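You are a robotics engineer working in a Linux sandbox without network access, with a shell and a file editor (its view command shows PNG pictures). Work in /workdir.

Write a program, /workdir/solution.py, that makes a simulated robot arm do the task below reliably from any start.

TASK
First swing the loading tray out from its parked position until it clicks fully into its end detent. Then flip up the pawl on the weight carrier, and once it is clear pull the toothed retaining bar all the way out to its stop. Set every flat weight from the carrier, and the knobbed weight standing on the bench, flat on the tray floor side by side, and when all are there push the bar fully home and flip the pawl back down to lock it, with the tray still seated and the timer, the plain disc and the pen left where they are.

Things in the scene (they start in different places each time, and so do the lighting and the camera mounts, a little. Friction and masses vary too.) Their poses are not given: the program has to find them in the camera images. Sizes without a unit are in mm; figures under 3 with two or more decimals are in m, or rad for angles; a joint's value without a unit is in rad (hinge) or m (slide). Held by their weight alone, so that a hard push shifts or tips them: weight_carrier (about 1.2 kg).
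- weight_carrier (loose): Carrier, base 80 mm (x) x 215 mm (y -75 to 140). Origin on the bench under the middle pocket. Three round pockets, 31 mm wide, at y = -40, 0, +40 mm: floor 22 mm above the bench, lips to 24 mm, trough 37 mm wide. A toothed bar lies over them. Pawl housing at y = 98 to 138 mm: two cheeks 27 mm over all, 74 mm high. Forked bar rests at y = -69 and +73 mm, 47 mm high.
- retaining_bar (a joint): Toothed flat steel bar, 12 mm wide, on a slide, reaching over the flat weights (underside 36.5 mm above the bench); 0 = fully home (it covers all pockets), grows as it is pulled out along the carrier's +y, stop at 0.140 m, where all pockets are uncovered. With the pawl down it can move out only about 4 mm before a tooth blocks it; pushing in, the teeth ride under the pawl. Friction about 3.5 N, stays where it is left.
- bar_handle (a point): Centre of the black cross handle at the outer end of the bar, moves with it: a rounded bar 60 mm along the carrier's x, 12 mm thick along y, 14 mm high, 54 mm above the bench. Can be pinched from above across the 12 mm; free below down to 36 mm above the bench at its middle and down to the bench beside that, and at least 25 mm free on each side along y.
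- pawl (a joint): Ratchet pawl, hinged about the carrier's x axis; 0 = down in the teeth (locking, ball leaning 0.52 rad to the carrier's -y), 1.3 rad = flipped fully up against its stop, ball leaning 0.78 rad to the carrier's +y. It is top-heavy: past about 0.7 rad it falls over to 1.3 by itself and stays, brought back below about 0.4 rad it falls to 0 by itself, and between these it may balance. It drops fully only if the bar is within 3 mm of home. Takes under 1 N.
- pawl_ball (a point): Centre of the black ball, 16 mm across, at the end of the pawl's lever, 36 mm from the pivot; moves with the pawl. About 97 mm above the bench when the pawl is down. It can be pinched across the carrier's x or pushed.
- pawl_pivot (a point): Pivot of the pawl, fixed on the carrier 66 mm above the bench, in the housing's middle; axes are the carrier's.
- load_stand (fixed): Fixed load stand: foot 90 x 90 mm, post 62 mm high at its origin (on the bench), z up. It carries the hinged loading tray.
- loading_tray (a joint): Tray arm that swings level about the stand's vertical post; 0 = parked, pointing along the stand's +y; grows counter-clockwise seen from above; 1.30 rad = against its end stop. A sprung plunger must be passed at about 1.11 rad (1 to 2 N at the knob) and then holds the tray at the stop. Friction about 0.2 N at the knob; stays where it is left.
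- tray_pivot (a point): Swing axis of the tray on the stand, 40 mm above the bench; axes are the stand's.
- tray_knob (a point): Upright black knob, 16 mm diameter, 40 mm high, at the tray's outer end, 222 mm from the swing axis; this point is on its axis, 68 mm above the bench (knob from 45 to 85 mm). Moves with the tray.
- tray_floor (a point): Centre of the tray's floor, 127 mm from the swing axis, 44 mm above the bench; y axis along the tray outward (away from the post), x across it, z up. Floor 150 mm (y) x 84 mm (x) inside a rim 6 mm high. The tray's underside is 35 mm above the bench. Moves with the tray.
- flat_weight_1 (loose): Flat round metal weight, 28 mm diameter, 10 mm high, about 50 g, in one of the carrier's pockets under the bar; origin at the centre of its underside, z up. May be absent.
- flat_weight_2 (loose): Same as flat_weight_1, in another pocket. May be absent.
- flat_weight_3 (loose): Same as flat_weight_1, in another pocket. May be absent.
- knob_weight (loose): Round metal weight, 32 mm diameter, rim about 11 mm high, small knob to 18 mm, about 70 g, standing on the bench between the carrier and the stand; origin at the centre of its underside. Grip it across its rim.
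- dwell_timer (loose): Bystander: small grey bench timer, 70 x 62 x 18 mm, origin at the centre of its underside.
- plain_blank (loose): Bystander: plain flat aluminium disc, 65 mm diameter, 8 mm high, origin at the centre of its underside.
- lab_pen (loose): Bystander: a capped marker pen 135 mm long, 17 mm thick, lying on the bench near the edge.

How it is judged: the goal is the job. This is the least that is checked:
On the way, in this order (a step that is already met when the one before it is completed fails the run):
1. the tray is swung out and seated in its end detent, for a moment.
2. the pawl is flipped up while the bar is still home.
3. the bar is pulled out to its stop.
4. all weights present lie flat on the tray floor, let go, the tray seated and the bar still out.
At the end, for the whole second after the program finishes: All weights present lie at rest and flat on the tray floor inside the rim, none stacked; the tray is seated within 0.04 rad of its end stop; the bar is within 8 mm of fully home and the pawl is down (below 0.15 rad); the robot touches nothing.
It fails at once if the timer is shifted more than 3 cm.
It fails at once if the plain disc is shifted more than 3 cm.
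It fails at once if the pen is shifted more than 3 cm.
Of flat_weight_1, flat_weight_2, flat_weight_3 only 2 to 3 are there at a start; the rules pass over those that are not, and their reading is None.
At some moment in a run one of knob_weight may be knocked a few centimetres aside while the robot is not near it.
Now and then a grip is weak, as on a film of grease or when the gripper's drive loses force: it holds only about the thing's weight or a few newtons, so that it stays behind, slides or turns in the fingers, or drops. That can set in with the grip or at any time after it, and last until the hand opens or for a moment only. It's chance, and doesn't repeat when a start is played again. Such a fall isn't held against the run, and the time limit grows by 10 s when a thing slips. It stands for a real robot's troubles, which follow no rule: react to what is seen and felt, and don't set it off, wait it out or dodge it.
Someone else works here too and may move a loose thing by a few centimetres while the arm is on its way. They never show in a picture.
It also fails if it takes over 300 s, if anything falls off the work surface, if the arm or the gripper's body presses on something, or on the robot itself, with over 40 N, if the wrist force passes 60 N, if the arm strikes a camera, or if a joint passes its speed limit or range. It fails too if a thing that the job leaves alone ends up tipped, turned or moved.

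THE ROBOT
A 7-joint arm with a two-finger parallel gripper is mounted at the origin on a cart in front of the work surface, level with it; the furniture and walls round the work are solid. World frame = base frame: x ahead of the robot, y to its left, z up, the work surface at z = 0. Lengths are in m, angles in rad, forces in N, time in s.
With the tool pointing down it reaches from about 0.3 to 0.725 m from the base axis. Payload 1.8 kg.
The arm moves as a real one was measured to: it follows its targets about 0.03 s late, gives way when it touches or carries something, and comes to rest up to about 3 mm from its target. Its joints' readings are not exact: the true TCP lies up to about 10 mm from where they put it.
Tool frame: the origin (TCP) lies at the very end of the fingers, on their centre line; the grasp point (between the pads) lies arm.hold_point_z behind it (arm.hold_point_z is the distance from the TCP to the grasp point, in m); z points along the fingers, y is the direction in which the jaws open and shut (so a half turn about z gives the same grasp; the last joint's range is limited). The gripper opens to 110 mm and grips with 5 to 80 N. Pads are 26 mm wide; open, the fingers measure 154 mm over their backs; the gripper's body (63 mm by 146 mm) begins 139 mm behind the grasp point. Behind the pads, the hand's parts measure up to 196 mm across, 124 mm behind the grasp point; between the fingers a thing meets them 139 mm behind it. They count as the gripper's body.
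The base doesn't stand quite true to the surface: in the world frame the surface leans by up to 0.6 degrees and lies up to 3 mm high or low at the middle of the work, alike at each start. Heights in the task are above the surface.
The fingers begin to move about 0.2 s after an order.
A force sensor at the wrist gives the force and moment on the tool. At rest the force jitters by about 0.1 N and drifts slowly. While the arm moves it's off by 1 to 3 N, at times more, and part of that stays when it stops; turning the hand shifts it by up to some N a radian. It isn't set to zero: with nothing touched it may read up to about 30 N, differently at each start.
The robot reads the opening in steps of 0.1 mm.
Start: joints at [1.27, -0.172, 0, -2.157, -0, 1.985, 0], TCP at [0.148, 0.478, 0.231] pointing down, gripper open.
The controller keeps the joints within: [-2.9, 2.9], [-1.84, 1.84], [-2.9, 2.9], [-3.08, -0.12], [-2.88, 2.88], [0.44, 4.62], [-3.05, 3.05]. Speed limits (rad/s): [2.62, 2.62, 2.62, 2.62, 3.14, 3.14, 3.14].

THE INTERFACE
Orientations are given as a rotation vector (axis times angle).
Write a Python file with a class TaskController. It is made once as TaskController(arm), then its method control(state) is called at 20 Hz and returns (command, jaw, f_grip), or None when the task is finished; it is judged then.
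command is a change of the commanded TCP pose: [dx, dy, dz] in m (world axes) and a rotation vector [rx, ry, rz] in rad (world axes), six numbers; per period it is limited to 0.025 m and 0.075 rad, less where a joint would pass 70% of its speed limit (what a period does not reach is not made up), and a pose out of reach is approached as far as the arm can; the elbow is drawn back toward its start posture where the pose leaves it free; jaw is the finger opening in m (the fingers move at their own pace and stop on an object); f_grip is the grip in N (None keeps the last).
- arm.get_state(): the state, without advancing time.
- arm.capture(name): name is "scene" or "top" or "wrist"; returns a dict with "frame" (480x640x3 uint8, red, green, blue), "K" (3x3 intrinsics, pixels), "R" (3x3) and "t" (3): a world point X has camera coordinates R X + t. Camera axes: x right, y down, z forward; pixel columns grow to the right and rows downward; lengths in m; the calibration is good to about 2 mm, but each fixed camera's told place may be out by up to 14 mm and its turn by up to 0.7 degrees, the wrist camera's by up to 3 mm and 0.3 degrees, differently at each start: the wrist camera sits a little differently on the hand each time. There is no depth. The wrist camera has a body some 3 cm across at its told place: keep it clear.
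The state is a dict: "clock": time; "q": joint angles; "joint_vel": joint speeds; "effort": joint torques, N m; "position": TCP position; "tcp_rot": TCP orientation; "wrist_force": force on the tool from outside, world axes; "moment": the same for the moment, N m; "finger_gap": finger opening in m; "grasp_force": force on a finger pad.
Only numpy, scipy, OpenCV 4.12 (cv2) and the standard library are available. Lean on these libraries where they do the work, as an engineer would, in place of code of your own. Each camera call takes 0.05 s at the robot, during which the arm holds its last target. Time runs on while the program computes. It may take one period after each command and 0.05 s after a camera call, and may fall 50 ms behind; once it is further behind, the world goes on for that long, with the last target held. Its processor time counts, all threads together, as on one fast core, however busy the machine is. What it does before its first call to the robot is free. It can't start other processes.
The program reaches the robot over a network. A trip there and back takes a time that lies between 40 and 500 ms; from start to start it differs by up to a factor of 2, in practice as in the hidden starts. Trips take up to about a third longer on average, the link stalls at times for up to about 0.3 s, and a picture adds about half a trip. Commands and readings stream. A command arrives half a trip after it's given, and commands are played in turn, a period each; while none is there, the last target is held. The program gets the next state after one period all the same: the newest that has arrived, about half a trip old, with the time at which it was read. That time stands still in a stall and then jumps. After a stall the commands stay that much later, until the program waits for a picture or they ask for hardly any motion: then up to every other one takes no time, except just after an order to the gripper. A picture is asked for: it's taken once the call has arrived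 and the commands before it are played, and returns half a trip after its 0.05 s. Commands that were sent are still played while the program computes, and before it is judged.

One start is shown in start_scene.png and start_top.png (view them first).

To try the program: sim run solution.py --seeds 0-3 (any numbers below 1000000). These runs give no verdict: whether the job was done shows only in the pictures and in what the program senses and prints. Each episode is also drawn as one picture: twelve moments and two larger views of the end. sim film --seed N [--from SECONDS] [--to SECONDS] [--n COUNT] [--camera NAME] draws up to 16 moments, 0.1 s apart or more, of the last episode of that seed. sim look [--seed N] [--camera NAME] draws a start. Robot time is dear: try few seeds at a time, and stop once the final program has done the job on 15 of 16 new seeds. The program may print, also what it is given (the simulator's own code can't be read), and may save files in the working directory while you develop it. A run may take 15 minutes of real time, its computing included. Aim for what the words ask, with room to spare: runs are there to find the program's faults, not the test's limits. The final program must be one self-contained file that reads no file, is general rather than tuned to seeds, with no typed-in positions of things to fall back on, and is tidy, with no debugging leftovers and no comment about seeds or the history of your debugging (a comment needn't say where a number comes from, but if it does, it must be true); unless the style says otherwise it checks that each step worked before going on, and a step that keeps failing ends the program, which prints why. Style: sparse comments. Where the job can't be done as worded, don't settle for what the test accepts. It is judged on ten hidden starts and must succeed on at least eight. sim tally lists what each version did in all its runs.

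View /workdir/start_scene.png

View /workdir/start_top.png

```bash
cd /workdir; ls -la; sim --help; sim run --help; sim look --help; sim film --help; nproc; python3 -c "import cv2,scipy,numpy;print(cv2.__version__,scipy.__version__,numpy.__version__)"; python3 -c "import matplotlib"
```

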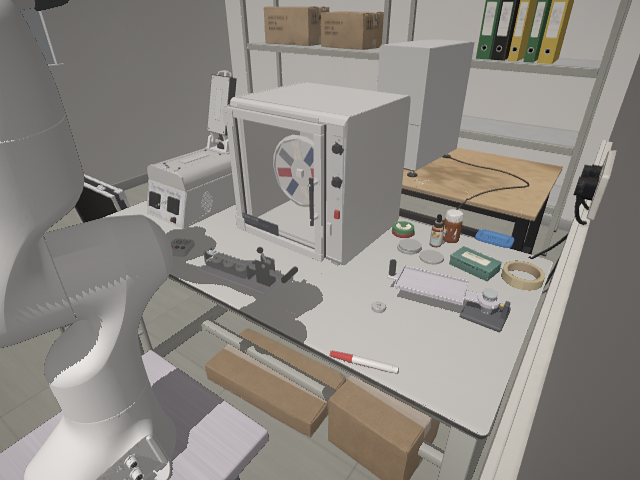

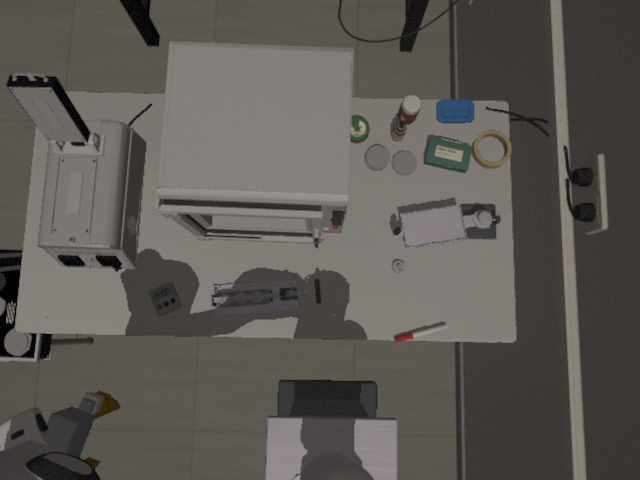

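```text
total 796
drwxr-xr-x  3 agent agent   4096 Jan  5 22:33 .
drwxr-xr-x 23 root  root    4096 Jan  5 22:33 ..
drwxr-xr-x  2 agent agent   4096 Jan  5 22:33 pics
-rw-r--r--  1 agent agent 358059 Jan  1  1970 start_scene.png
-rw-r--r--  1 agent agent 438309 Jan  1  1970 start_top.png
usage: sim [-h] {run,look,film,tally} ...

positional arguments:
  {run,look,film,tally}

options:
  -h, --help            show this help message and exit
usage: sim run [-h] [--seeds SEEDS] [--film] program

positional arguments:
  program

options:
  -h, --help     show this help message and exit
  --seeds SEEDS
  --film
usage: sim look [-h] [--seed SEED] [--camera CAMERA]

options:
  -h, --help       show this help message and exit
  --seed SEED
  --camera CAMERA
usage: sim film [-h] [--seed SEED] [--from START] [--to STOP] [--n N]
                [--camera CAMERA]

options:
  -h, --help       show this help message and exit
  --seed SEED
  --from START
  --to STOP
  --n N
  --camera CAMERA
4
4.12.0 1.16.1 2.3.5
Traceback (most recent call last):
  File "<string>", line 1, in <module>
    import matplotlib
ModuleNotFoundError: No module named 'matplotlib'
```

```bash
cd /workdir; for s in 0 1 2 3 4 5; do sim look --seed $s --camera top; done; sim look --seed 0 --camera wrist; sim tally; ls pics
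```

```text
picture: /workdir/pics/look_1.png
picture: /workdir/pics/look_2.png
picture: /workdir/pics/look_3.png
picture: /workdir/pics/look_4.png
picture: /workdir/pics/look_5.png
picture: /workdir/pics/look_6.png
picture: /workdir/pics/look_7.png
no runs yet
look_1.png
look_2.png
look_3.png
look_4.png
look_5.png
look_6.png
look_7.png
```

```bash
cd /workdir; python3 -c "
import cv2,numpy as np
I=[cv2.imread(f'pics/look_{i}.png') for i in range(1,7)]
print(I[0].shape)
I=[cv2.resize(i[120:360,120:540],None,fx=2,fy=2,interpolation=cv2.INTER_CUBIC) for i in I]
cv2.imwrite('m.png',np.vstack([np.hstack(I[k:k+2]) for k in (0,2,4)]))"
```

View /workdir/m.png

View /workdir/pics/look_7.png

```text
(480, 640, 3)
```

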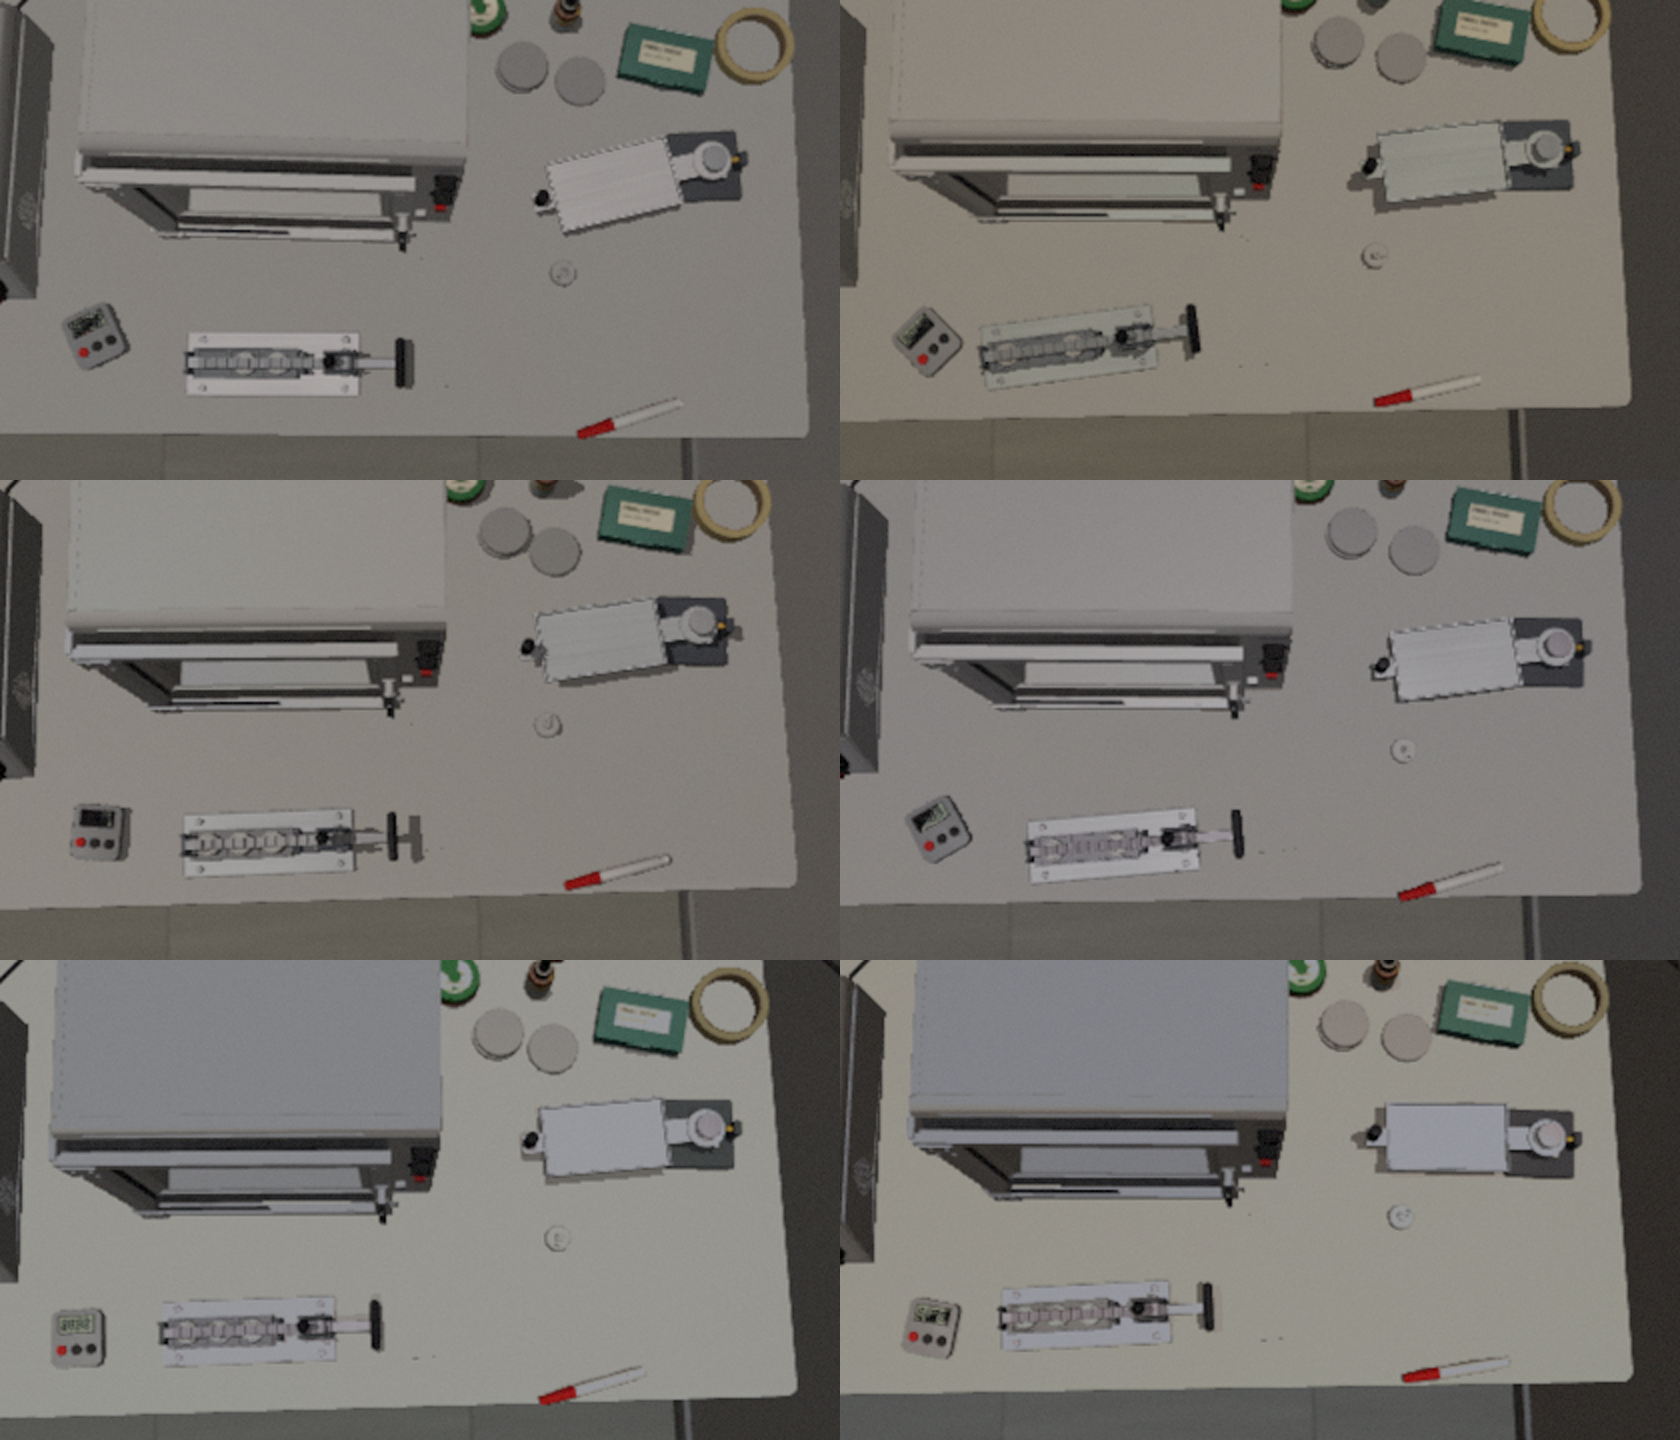

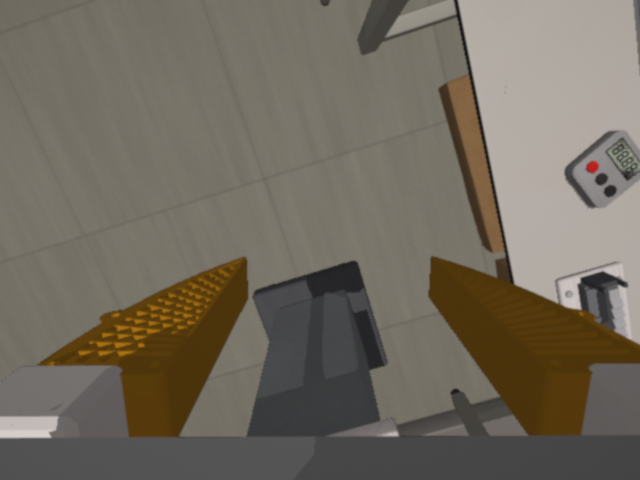

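```bash
cd /workdir; mkdir -p d; cat > p0.py <<'E'
import numpy as np,pickle,time
class TaskController:
    def __init__(s,arm): s.arm=arm; s.n=0
    def control(s,st):
        np.set_printoptions(precision=4,suppress=True)
        print(st,s.arm.hold_point_z,[a for a in dir(s.arm) if a[0]!='_'])
        o={'st':st}
        for c in('top','scene','wrist'):
            o[c]=v=s.arm.capture(c); print(c,v['K'],v['R'],-v['R'].T@v['t'],s.arm.get_state()['clock'],list(v))
        pickle.dump(o,open('d/p0_%d.pkl'%(time.time()*1000%1e8),'wb'))
E
sim run p0.py --seeds 0; ls d
```

```text
seed 0: ran (1.63 s)
  peaks (forces smoothed over 0.04 s; joint_speed as a share of its limit): {'wrist_N': 0.03, 'joint_speed': 0.0}
  printed:
    {'clock': 0.0, 'q': array([ 1.2698, -0.1727, -0.    , -2.1596, -0.0001,  1.9858,  0.    ]), 'joint_vel': array([-0.0013, -0.0007, -0.0012, -0.0001,  0.0004,  0.0019,  0.0002]), 'effort': array([ -0.0749, -27.6248,  -0.2718,  25.9305,   0.7147,   2.8209,
             0.0911]), 'position': array([0.148 , 0.4767, 0.2303]), 'tcp_rot': array([ 2.5288,  1.8629, -0.0012]), 'wrist_force': array([ 3.0097,  5.5895, -9.35  ]), 'moment': array([ 0.1424, -0.1806, -0.0654]), 'grasp_force': 0.0, 'finger_gap': 0.110544} 0.0189 ['IKError', 'capture', 'get_state', 'hold_point_z']
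    top [[549.6472   0.     320.8863]
     [  0.     549.6472 235.1517]
     [  0.       0.       1.    ]] [[-0.0031 -1.     -0.0071]
     [-0.9897  0.0041 -0.1429]
     [ 0.1429  0.0066 -0.9897]] [0.403  0.0371 1.391 ] 0.0917 ['frame', 'K', 'R', 't']
    scene [[407.3209   0.     325.5645]
     [  0.     407.3209 239.705 ]
     [  0.       0.       1.    ]] [[ 0.5543 -0.8311 -0.0443]
     [-0.4317 -0.2416 -0.8691]
     [ 0.7116  0.5008 -0.4927]] [-0.1609 -0.4978  0.5893] 0.2083 ['frame', 'K', 'R', 't']
    wrist [[381.6377   0.     323.852 ]
     [  0.     381.6377 236.1857]
     [  0.       0.       1.    ]] [[ 0.9551 -0.2964  0.0003]
     [-0.289  -0.9311  0.2226]
     [-0.0657 -0.2127 -0.9749]] [0.1624 0.5495 0.4506] 0.3167 ['frame', 'K', 'R', 't']
1 run
p0_88476277.pkl
```

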